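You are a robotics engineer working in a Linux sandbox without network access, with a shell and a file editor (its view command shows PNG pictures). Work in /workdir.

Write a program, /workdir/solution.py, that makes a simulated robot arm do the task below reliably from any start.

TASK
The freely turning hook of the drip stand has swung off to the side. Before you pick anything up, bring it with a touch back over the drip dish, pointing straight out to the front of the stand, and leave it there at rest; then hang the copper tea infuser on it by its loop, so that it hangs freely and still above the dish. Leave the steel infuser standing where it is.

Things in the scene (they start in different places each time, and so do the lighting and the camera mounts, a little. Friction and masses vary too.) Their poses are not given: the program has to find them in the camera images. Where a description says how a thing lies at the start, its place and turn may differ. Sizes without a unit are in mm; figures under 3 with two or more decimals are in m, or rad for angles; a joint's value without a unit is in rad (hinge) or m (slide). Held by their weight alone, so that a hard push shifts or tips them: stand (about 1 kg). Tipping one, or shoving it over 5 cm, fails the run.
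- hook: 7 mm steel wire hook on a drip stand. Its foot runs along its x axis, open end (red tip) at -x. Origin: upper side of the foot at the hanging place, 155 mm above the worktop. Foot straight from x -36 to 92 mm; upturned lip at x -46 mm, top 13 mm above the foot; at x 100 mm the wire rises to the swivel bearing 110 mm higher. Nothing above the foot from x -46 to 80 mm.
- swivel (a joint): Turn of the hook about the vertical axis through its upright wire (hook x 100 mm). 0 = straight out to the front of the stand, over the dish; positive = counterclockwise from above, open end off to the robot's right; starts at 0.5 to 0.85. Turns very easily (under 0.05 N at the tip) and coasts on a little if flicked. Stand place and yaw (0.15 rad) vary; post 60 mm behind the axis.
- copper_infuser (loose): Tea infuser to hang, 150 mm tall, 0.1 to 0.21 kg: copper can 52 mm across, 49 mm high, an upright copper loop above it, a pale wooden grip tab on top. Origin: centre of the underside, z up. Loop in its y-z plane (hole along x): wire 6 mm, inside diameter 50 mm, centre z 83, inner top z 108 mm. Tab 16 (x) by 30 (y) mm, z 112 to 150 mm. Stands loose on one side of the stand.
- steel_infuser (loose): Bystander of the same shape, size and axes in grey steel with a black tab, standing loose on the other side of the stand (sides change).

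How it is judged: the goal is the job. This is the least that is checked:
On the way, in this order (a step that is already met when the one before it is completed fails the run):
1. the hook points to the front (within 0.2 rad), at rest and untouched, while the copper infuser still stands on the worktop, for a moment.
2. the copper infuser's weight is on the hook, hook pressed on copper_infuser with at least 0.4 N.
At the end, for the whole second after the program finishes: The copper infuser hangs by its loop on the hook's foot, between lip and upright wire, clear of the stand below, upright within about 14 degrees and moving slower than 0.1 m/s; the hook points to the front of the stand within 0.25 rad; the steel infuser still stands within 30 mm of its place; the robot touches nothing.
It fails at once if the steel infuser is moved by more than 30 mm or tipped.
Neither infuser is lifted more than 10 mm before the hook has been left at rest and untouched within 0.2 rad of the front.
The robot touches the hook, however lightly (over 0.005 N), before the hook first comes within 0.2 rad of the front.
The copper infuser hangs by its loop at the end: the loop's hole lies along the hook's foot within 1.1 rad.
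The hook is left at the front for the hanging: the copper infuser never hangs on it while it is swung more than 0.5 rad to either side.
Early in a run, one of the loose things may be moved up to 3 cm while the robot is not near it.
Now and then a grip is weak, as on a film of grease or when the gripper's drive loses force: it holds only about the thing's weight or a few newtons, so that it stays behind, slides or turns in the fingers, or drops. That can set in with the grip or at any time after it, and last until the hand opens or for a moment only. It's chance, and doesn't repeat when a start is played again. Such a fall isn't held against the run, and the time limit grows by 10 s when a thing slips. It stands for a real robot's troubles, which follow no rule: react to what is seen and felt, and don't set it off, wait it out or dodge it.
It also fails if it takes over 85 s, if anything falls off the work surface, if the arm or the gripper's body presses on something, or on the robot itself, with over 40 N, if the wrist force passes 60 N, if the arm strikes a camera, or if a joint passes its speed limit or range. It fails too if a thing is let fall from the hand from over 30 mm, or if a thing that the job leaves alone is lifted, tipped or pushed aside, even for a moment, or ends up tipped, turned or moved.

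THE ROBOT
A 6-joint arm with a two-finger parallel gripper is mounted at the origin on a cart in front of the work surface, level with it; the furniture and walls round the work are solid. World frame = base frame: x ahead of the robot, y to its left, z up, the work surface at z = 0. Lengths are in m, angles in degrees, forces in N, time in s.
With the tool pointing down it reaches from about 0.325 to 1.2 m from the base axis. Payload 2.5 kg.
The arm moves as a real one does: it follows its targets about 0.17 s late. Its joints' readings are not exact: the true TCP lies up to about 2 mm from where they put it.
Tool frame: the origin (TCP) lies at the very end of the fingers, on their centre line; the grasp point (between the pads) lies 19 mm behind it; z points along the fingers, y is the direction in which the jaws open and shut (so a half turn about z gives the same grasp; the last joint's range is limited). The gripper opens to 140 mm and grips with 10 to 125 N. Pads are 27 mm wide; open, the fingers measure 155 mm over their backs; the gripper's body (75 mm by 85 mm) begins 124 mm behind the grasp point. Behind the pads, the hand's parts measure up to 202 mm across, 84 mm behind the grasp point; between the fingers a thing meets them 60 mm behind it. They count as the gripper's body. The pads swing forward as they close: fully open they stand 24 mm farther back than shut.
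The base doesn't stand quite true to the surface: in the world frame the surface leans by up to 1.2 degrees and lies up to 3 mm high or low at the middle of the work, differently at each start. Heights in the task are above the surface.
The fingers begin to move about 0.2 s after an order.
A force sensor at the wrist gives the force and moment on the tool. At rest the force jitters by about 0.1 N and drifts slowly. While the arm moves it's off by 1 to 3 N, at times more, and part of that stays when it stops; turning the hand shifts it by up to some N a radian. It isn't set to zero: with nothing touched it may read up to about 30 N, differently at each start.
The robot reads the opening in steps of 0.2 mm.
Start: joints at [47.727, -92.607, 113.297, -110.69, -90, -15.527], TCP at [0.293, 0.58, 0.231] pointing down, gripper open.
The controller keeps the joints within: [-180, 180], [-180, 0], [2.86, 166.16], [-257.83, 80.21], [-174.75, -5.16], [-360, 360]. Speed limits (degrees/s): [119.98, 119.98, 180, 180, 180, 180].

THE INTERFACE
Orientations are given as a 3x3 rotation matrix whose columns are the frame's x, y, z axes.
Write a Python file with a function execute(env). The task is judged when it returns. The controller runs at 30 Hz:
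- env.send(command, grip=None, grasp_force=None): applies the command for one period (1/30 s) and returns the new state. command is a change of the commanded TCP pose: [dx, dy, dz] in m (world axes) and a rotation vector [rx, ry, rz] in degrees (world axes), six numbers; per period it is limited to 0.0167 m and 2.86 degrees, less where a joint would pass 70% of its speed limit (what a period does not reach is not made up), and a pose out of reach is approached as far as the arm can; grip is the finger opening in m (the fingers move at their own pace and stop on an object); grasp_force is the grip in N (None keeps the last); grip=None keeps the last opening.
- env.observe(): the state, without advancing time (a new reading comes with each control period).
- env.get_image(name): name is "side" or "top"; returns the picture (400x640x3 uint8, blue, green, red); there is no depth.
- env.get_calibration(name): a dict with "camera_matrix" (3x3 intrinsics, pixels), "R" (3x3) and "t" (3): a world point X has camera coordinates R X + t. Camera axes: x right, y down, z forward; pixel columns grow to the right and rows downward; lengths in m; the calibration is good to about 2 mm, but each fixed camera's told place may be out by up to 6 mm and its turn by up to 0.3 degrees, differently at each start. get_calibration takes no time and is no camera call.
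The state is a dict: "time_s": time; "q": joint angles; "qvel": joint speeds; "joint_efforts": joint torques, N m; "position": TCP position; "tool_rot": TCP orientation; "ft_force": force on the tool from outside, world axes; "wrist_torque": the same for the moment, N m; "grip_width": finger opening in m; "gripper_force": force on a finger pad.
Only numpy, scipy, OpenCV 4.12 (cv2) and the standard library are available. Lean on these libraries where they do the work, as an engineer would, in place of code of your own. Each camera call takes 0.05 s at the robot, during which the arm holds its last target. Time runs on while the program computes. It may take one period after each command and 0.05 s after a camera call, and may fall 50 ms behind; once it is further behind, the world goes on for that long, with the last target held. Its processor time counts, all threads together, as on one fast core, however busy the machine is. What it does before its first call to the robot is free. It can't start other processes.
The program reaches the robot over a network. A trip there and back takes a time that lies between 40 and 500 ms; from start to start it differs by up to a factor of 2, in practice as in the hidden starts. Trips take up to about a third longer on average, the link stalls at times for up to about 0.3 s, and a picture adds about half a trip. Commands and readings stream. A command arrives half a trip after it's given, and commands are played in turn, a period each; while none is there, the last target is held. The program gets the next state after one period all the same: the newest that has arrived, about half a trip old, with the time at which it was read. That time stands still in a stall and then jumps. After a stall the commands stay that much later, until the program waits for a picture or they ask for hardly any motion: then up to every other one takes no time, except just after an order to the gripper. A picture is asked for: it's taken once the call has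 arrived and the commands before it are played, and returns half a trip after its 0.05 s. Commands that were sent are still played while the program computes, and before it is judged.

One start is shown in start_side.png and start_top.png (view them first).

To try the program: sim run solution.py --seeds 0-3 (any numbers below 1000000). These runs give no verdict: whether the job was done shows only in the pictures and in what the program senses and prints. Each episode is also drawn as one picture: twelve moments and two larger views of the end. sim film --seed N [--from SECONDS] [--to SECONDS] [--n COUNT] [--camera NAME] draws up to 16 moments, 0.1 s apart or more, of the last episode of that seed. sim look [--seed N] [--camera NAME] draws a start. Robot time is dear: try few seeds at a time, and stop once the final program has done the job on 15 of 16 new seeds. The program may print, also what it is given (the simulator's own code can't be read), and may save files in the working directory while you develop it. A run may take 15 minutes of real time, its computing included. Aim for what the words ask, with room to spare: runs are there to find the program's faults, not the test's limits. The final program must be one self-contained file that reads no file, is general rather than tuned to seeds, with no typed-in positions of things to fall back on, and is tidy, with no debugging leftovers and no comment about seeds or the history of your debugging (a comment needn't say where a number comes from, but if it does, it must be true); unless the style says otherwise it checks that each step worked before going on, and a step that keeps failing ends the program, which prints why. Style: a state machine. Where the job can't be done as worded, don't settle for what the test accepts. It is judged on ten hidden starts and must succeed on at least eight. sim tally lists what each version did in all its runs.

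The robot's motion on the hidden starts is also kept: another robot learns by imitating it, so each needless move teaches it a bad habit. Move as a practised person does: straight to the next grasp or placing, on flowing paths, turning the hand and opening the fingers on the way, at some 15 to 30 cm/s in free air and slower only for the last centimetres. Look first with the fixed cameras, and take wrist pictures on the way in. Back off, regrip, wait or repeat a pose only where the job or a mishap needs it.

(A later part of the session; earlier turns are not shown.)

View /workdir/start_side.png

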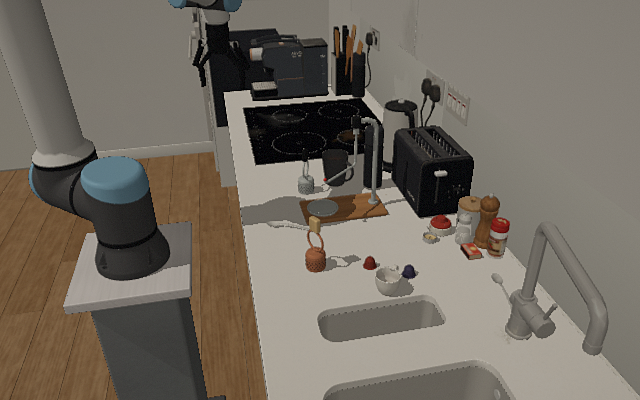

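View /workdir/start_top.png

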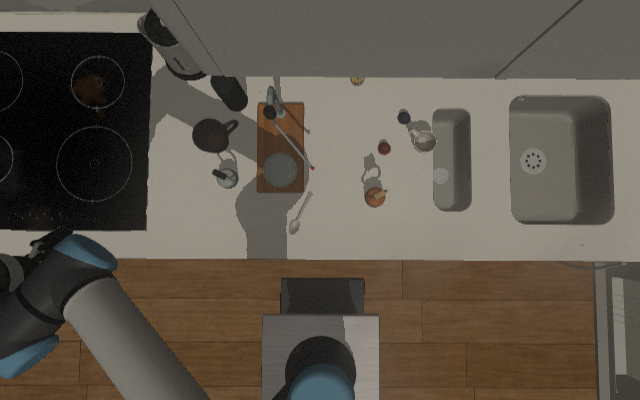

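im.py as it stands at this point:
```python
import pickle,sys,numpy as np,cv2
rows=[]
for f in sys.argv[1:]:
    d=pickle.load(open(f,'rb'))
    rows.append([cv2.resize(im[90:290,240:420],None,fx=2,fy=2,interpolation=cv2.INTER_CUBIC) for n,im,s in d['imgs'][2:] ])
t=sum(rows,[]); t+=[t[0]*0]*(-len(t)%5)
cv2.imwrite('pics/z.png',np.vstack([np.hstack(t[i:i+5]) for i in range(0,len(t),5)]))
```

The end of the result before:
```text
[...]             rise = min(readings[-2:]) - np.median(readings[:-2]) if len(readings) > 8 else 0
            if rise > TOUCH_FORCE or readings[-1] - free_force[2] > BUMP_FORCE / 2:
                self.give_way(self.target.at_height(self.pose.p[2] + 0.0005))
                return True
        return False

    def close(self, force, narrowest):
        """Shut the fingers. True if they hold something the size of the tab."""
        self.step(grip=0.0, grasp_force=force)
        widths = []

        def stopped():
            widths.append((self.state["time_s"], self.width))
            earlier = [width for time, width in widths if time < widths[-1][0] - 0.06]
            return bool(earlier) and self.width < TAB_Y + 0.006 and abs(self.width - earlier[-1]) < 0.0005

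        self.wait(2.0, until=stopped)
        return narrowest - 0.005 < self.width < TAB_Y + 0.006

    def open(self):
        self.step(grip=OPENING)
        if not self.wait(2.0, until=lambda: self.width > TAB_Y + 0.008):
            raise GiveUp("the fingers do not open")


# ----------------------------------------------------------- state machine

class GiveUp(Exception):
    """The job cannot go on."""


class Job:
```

```bash
cd /workdir; sim run solution.py --seeds 100-115 > final.txt; python3 - <<'E'
import re
t=open('final.txt').read()
for b in re.split(r'\n(?=seed \d+:)',t):
    L=[l.strip() for l in b.splitlines() if 'drawn' not in l]
    print(L[0],L[1].split(': ',1)[1]); print('    ',' '.join(l.split('s  ')[-1] for l in L[3:]))
E
grep drawn final.txt | head -2
```

```text
seed 100: ran (22.51 s, 0.12 s of it while the program computed) {'wrist_N': 4.98, 'joint_speed': 0.27}
     survey reach_hook push_hook check_hook push_hook check_hook reach_infuser grip carry check_hold hang check_hung Done: the infuser hangs on the hook, which points +0.01 rad from the front.
seed 101: ran (20.82 s, 0.14 s of it while the program computed) {'wrist_N': 6.02, 'joint_speed': 0.29}
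     survey reach_hook push_hook check_hook reach_infuser grip carry check_hold hang check_hung Done: the infuser hangs on the hook, which points -0.01 rad from the front.
seed 102: ran (20.12 s, 0.13 s of it while the program computed) {'wrist_N': 6.47, 'joint_speed': 0.3}
     survey reach_hook push_hook check_hook reach_infuser grip carry check_hold hang check_hung Done: the infuser hangs on the hook, which points +0.07 rad from the front.
seed 103: ran (24.86 s, 0.12 s of it while the program computed) {'wrist_N': 5.38, 'joint_speed': 0.27}
     survey reach_hook push_hook check_hook push_hook check_hook reach_infuser grip carry check_hold hang check_hung Done: the infuser hangs on the hook, which points -0.01 rad from the front.
seed 104: ran (20.04 s, 0.13 s of it while the program computed) {'wrist_N': 6.74, 'joint_speed': 0.3}
     survey reach_hook push_hook check_hook reach_infuser grip carry check_hold hang check_hung Done: the infuser hangs on the hook, which points +0.03 rad from the front.
seed 105: ran (19.88 s, 0.13 s of it while the program computed) {'wrist_N': 4.06, 'joint_speed': 0.29}
     survey reach_hook push_hook check_hook reach_infuser grip carry check_hold hang check_hung Done: the infuser hangs on the hook, which points -0.02 rad from the front.
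seed 106: ran (19.09 s, 0.15 s of it while the program computed) {'wrist_N': 6.62, 'joint_speed': 0.28}
     survey reach_hook push_hook check_hook reach_infuser grip carry check_hold hang check_hung Done: the infuser hangs on the hook, which points +0.07 rad from the front.
seed 107: ran (18.7 s, 0.11 s of it while the program computed) {'wrist_N': 5.35, 'joint_speed': 0.27}
     survey reach_hook push_hook check_hook reach_infuser grip carry check_hold hang check_hung Done: the infuser hangs on the hook, which points +0.06 rad from the front.
seed 108: ran (20.36 s, 0.2 s of it while the program computed) {'wrist_N': 7.83, 'joint_speed': 0.26}
     survey reach_hook push_hook check_hook reach_infuser grip carry check_hold hang check_hung Done: the infuser hangs on the hook, which points -0.04 rad from the front.
seed 109: ran (18.75 s, 0.27 s of it while the program computed) {'wrist_N': 4.67, 'joint_speed': 0.25}
     survey reach_hook push_hook check_hook reach_infuser grip carry check_hold hang check_hung Done: the infuser hangs on the hook, which points +0.07 rad from the front.
seed 110: ran (19.04 s, 0.17 s of it while the program computed) {'wrist_N': 5.23, 'joint_speed': 0.3}
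     survey reach_hook push_hook check_hook reach_infuser grip carry check_hold hang check_hung Done: the infuser hangs on the hook, which points +0.04 rad from the front.
seed 111: ran (21.83 s, 0.18 s of it while the program computed) {'wrist_N': 6.5, 'joint_speed': 0.31}
     survey reach_hook push_hook check_hook reach_infuser grip carry check_hold hang check_hung Done: the infuser hangs on the hook, which points +0.01 rad from the front.
seed 112: ran (19.1 s, 0.23 s of it while the program computed) {'wrist_N': 5.91, 'joint_speed': 0.33}
     survey reach_hook push_hook check_hook reach_infuser grip carry check_hold hang check_hung Done: the infuser hangs on the hook, which points -0.01 rad from the front.
seed 113: ran (21.97 s, 0.15 s of it while the program computed) {'wrist_N': 7.89, 'joint_speed': 0.26}
     survey reach_hook push_hook check_hook reach_infuser grip carry check_hold hang check_hung Done: the infuser hangs on the hook, which points -0.01 rad from the front.
seed 114: ran (18.36 s, 0.27 s of it while the program computed) {'wrist_N': 5.17, 'joint_speed': 0.26}
     survey reach_hook push_hook check_hook reach_infuser grip carry check_hold hang check_hung Done: the infuser hangs on the hook, which points +0.03 rad from the front.
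seed 115: ran (18.9 s, 0.2 s of it while the program computed) {'wrist_N': 5.41, 'joint_speed': 0.3}
     survey reach_hook push_hook check_hook reach_infuser grip carry check_hold hang check_hung Done: the infuser hangs on the hook, which points +0.04 rad from the front. 16 run
seed 100 drawn, picture: /workdir/pics/film_75_100.png
seed 101 drawn, picture: /workdir/pics/film_75_101.png
```

```bash
cd /workdir; python3 - <<'E'
import cv2,numpy as np
o=[];p=[]
for s in range(100,116):
    im=cv2.imread('pics/film_75_%d.png'%s); t=im[675:,600:]
    c=cv2.resize(t[110:370,210:440],None,fx=1.8,fy=1.8,interpolation=cv2.INTER_CUBIC); cv2.putText(c,str(s),(5,20),0,.7,(0,255,255),2); o.append(c)
    a,b=im[:225,:300],im[450:675,900:]
    p.append(cv2.resize(np.hstack([a[70:200,110:215],b[70:200,110:215]]),None,fx=2.2,fy=2.2,interpolation=cv2.INTER_CUBIC))
cv2.imwrite('pics/z.png',np.vstack([np.hstack(o[i:i+4]) for i in range(0,16,4)]))
cv2.imwrite('pics/z2.png',np.vstack([np.hstack(p[i:i+4]) for i in range(0,16,4)]))
E
sim tally; grep -n -i -e dbg -e seed -e 'open(' solution.py; python3 -m pyflakes solution.py 2>&1 | head -3
```

View /workdir/pics/z.png

View /workdir/pics/z2.png

```text
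versions 1-1: 2 runs
version 2, grab.py: 14 runs, on seeds 2-15; peak wrist force 0 N, highest fall 0 mm, largest shift of a thing to be left alone 0 mm
version 3, dev.py: 2 runs, on seeds 1-2; peak wrist force 40 N, highest fall 0 mm, largest shift of a thing to be left alone 0 mm
version 4, dev.py: 5 runs, on seeds 1-5; peak wrist force 61 N, highest fall 0 mm, largest shift of a thing to be left alone 0 mm
version 5, dev.py: 1 runs, on seeds 5; peak wrist force 37 N, highest fall 0 mm, largest shift of a thing to be left alone 0 mm
version 6, dev.py: 6 runs, on seeds 1-6; peak wrist force 17 N, highest fall 0 mm, largest shift of a thing to be left alone 0 mm
version 7, dev.py: 4 runs, on seeds 1-4; peak wrist force 0 N, highest fall 0 mm, largest shift of a thing to be left alone 0 mm
version 8, dev.py: 4 runs, on seeds 1-4; peak wrist force 1 N, highest fall 0 mm, largest shift of a thing to be left alone 0 mm
version 9, dev.py: 8 runs, on seeds 20-27; peak wrist force 6 N, highest fall 0 mm, largest shift of a thing to be left alone 0 mm
version 10, dev.py: 6 runs, on seeds 20-22,24,26-27; peak wrist force 25 N, highest fall 50 mm, largest shift of a thing to be left alone 38 mm
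version 11, dev.py: 5 runs, on seeds 20-22,26-27; peak wrist force 20 N, highest fall 36 mm, largest shift of a thing to be left alone 0 mm
version 12, dev.py: 2 runs, on seeds 25,27; peak wrist force 13 N, highest fall 50 mm, largest shift of a thing to be left alone 0 mm
version 13, solution.py as it stands: 16 runs, on seeds 100-115; peak wrist force 8 N, highest fall 0 mm, largest shift of a thing to be left alone 0 mm
602:    def open(self):
788:            self.arm.open()
834:        arm.open()
857:            arm.open()
876:            self.arm.open()
959:        arm.open()
```

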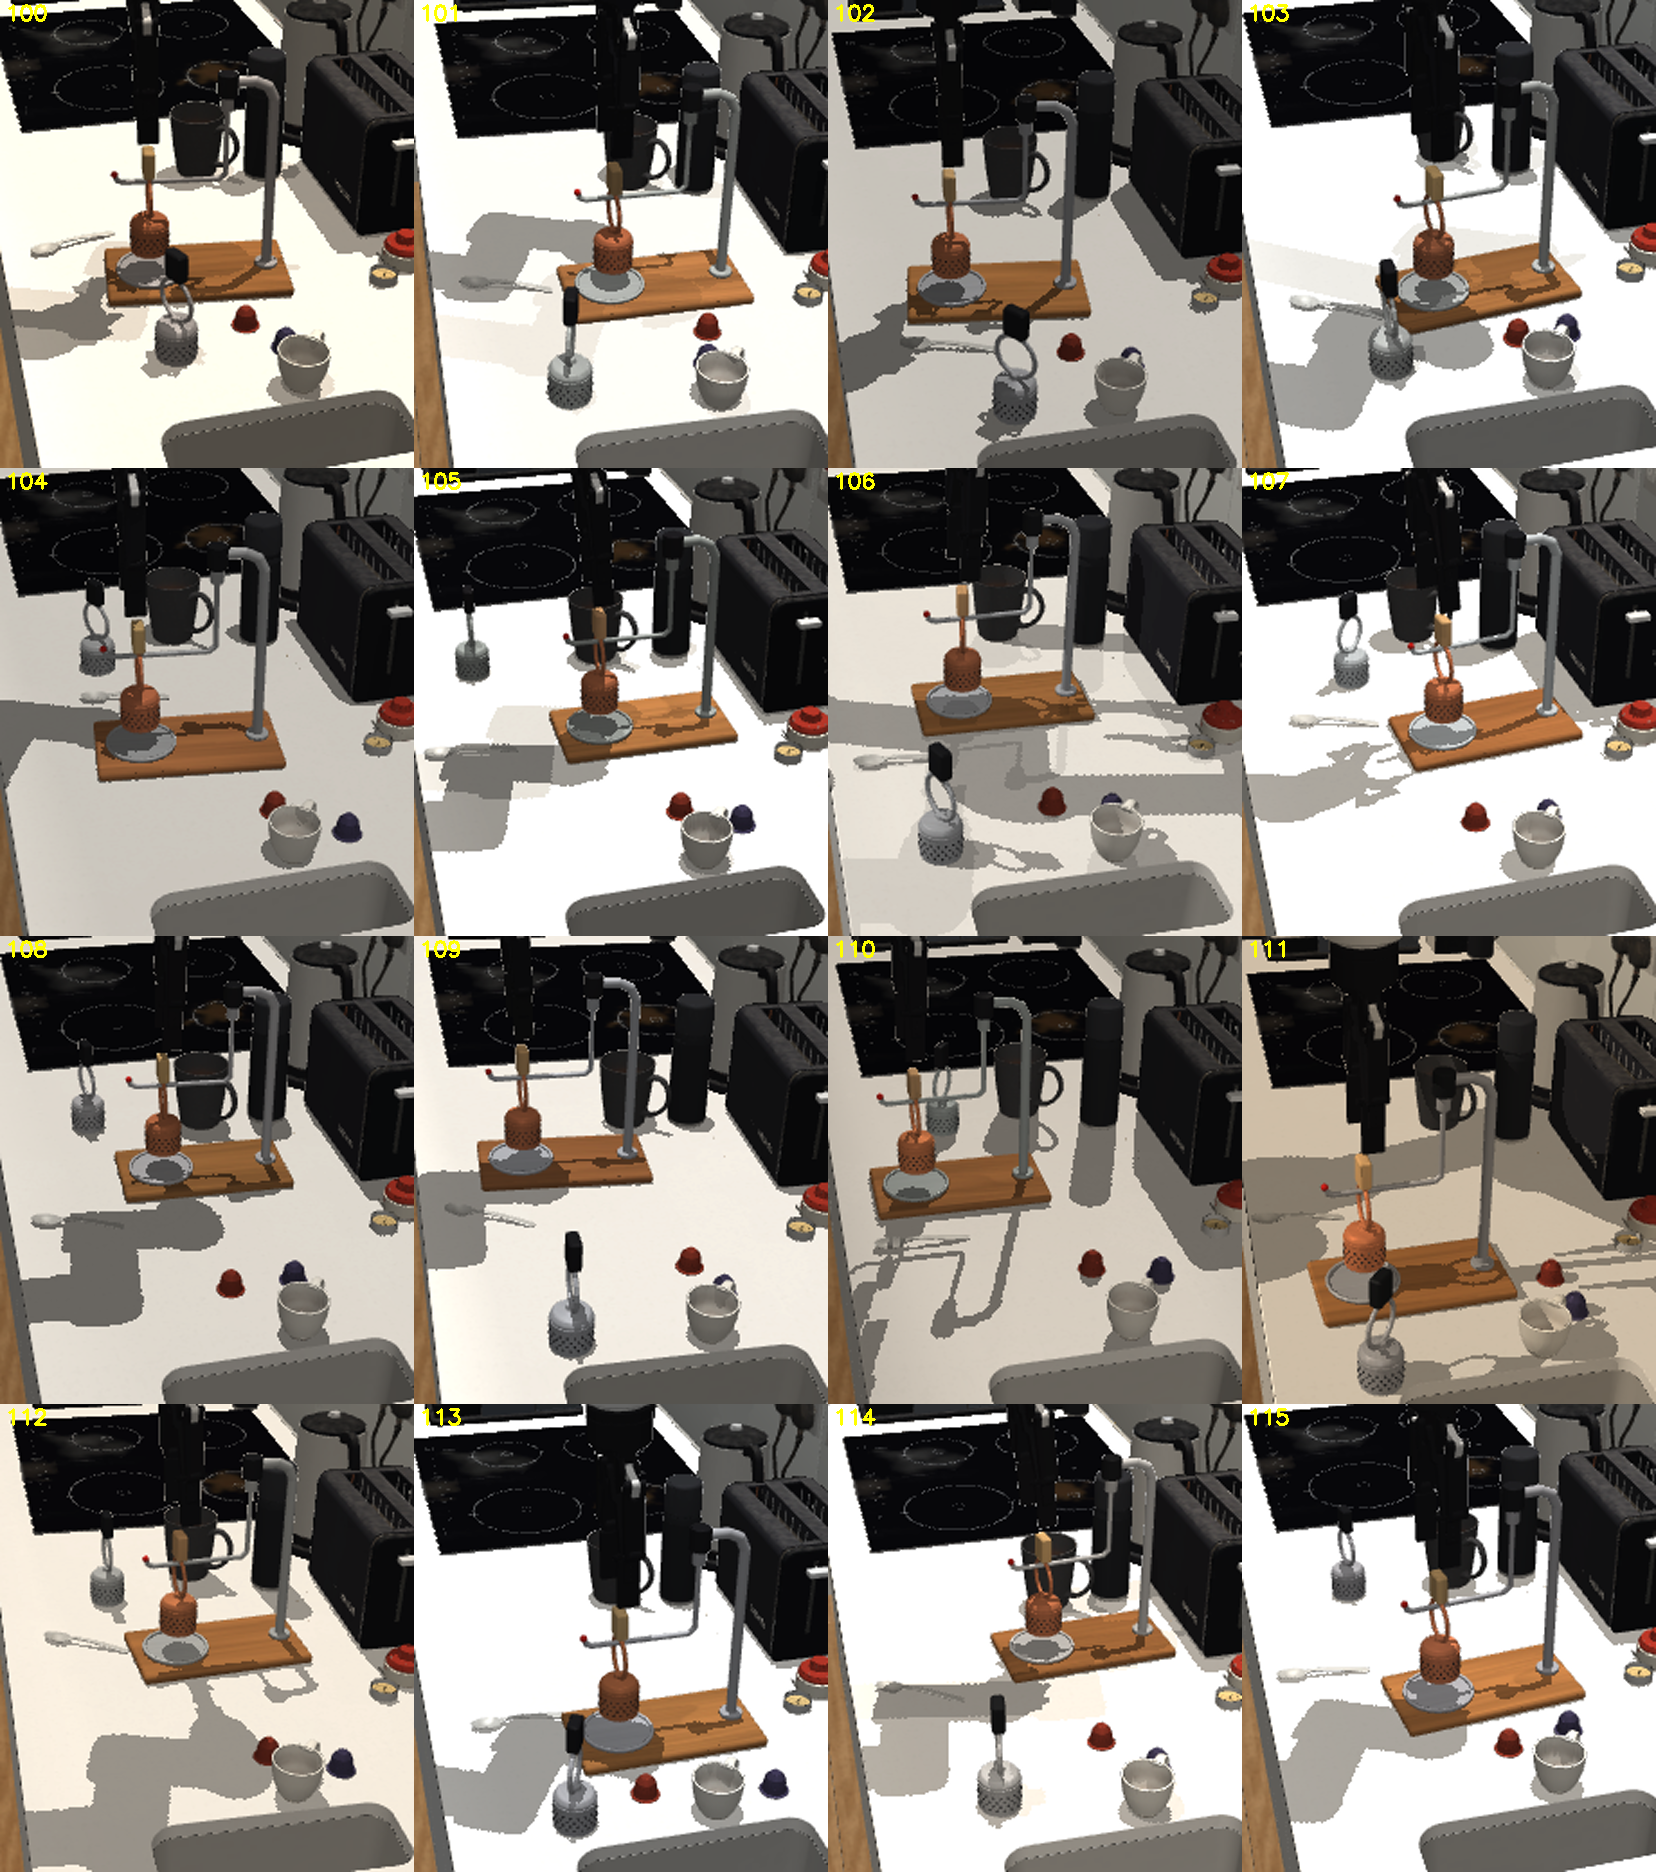

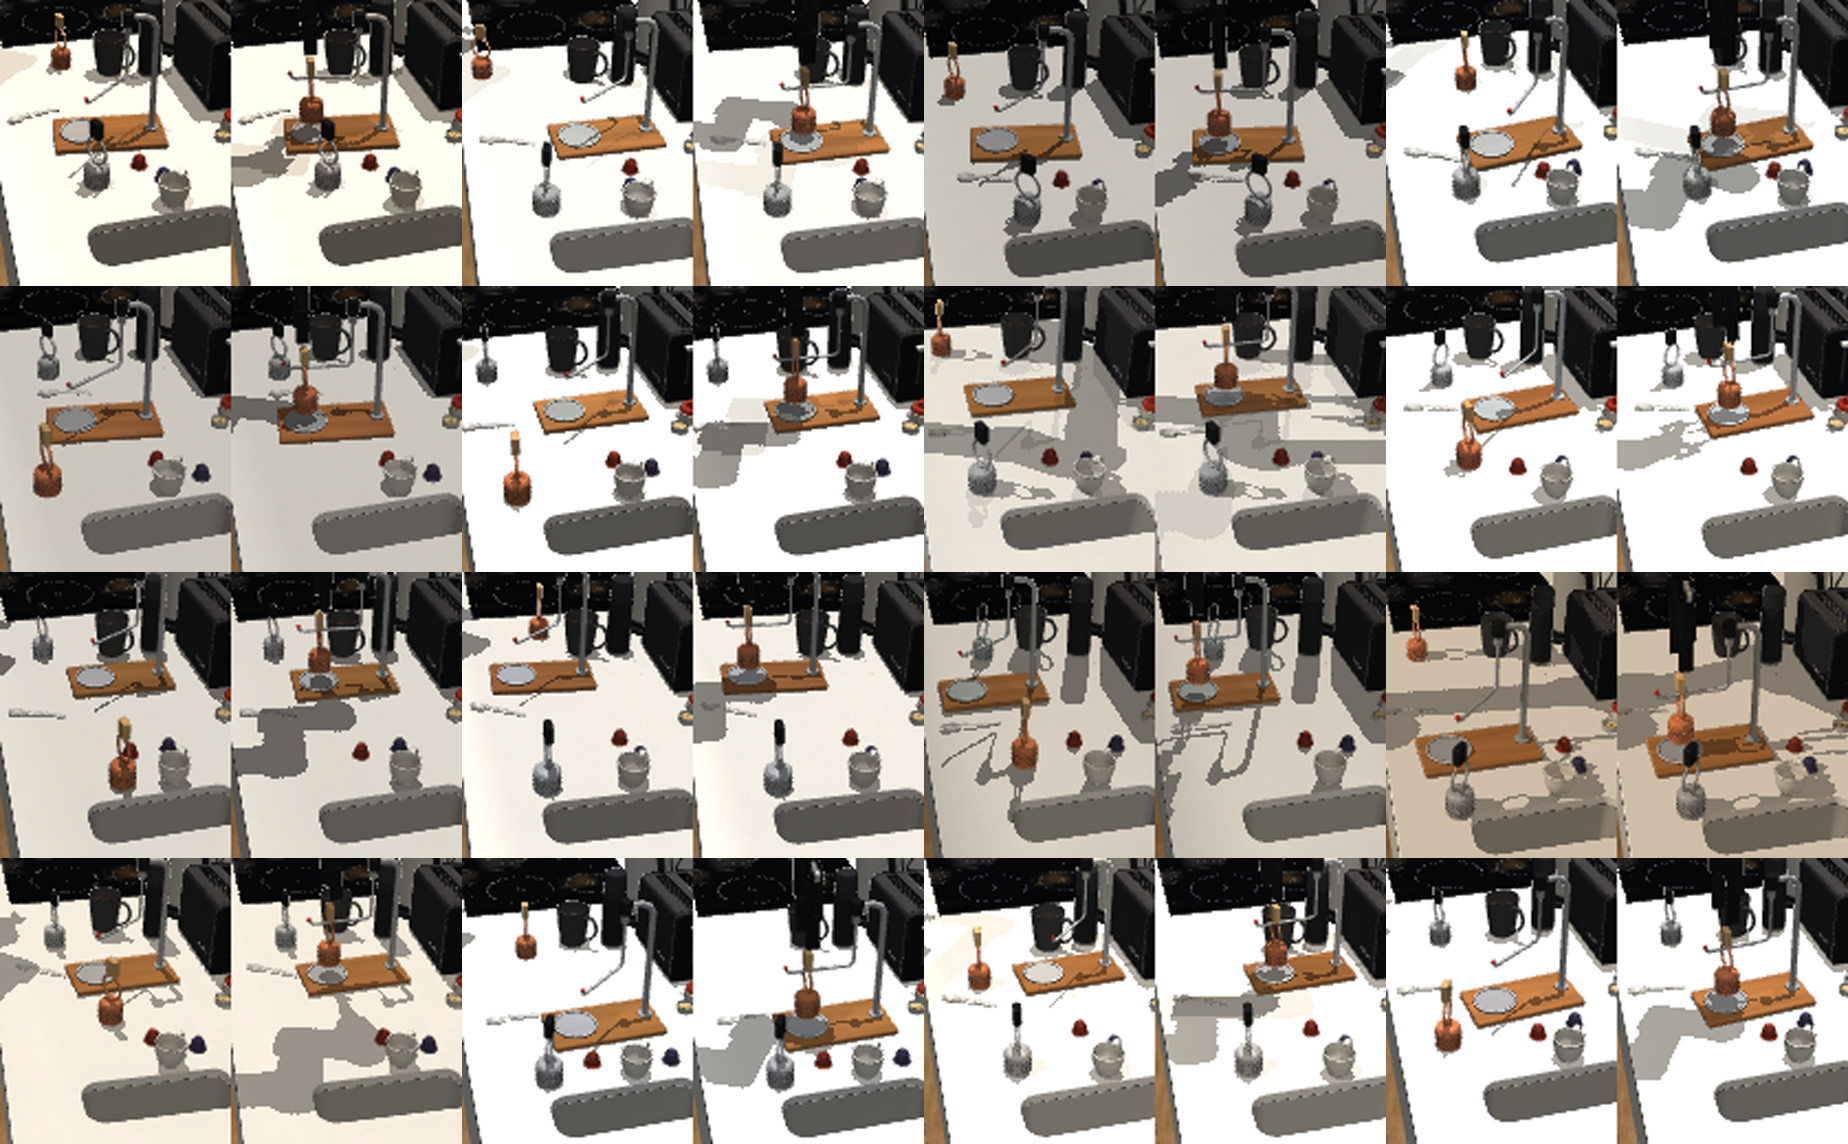

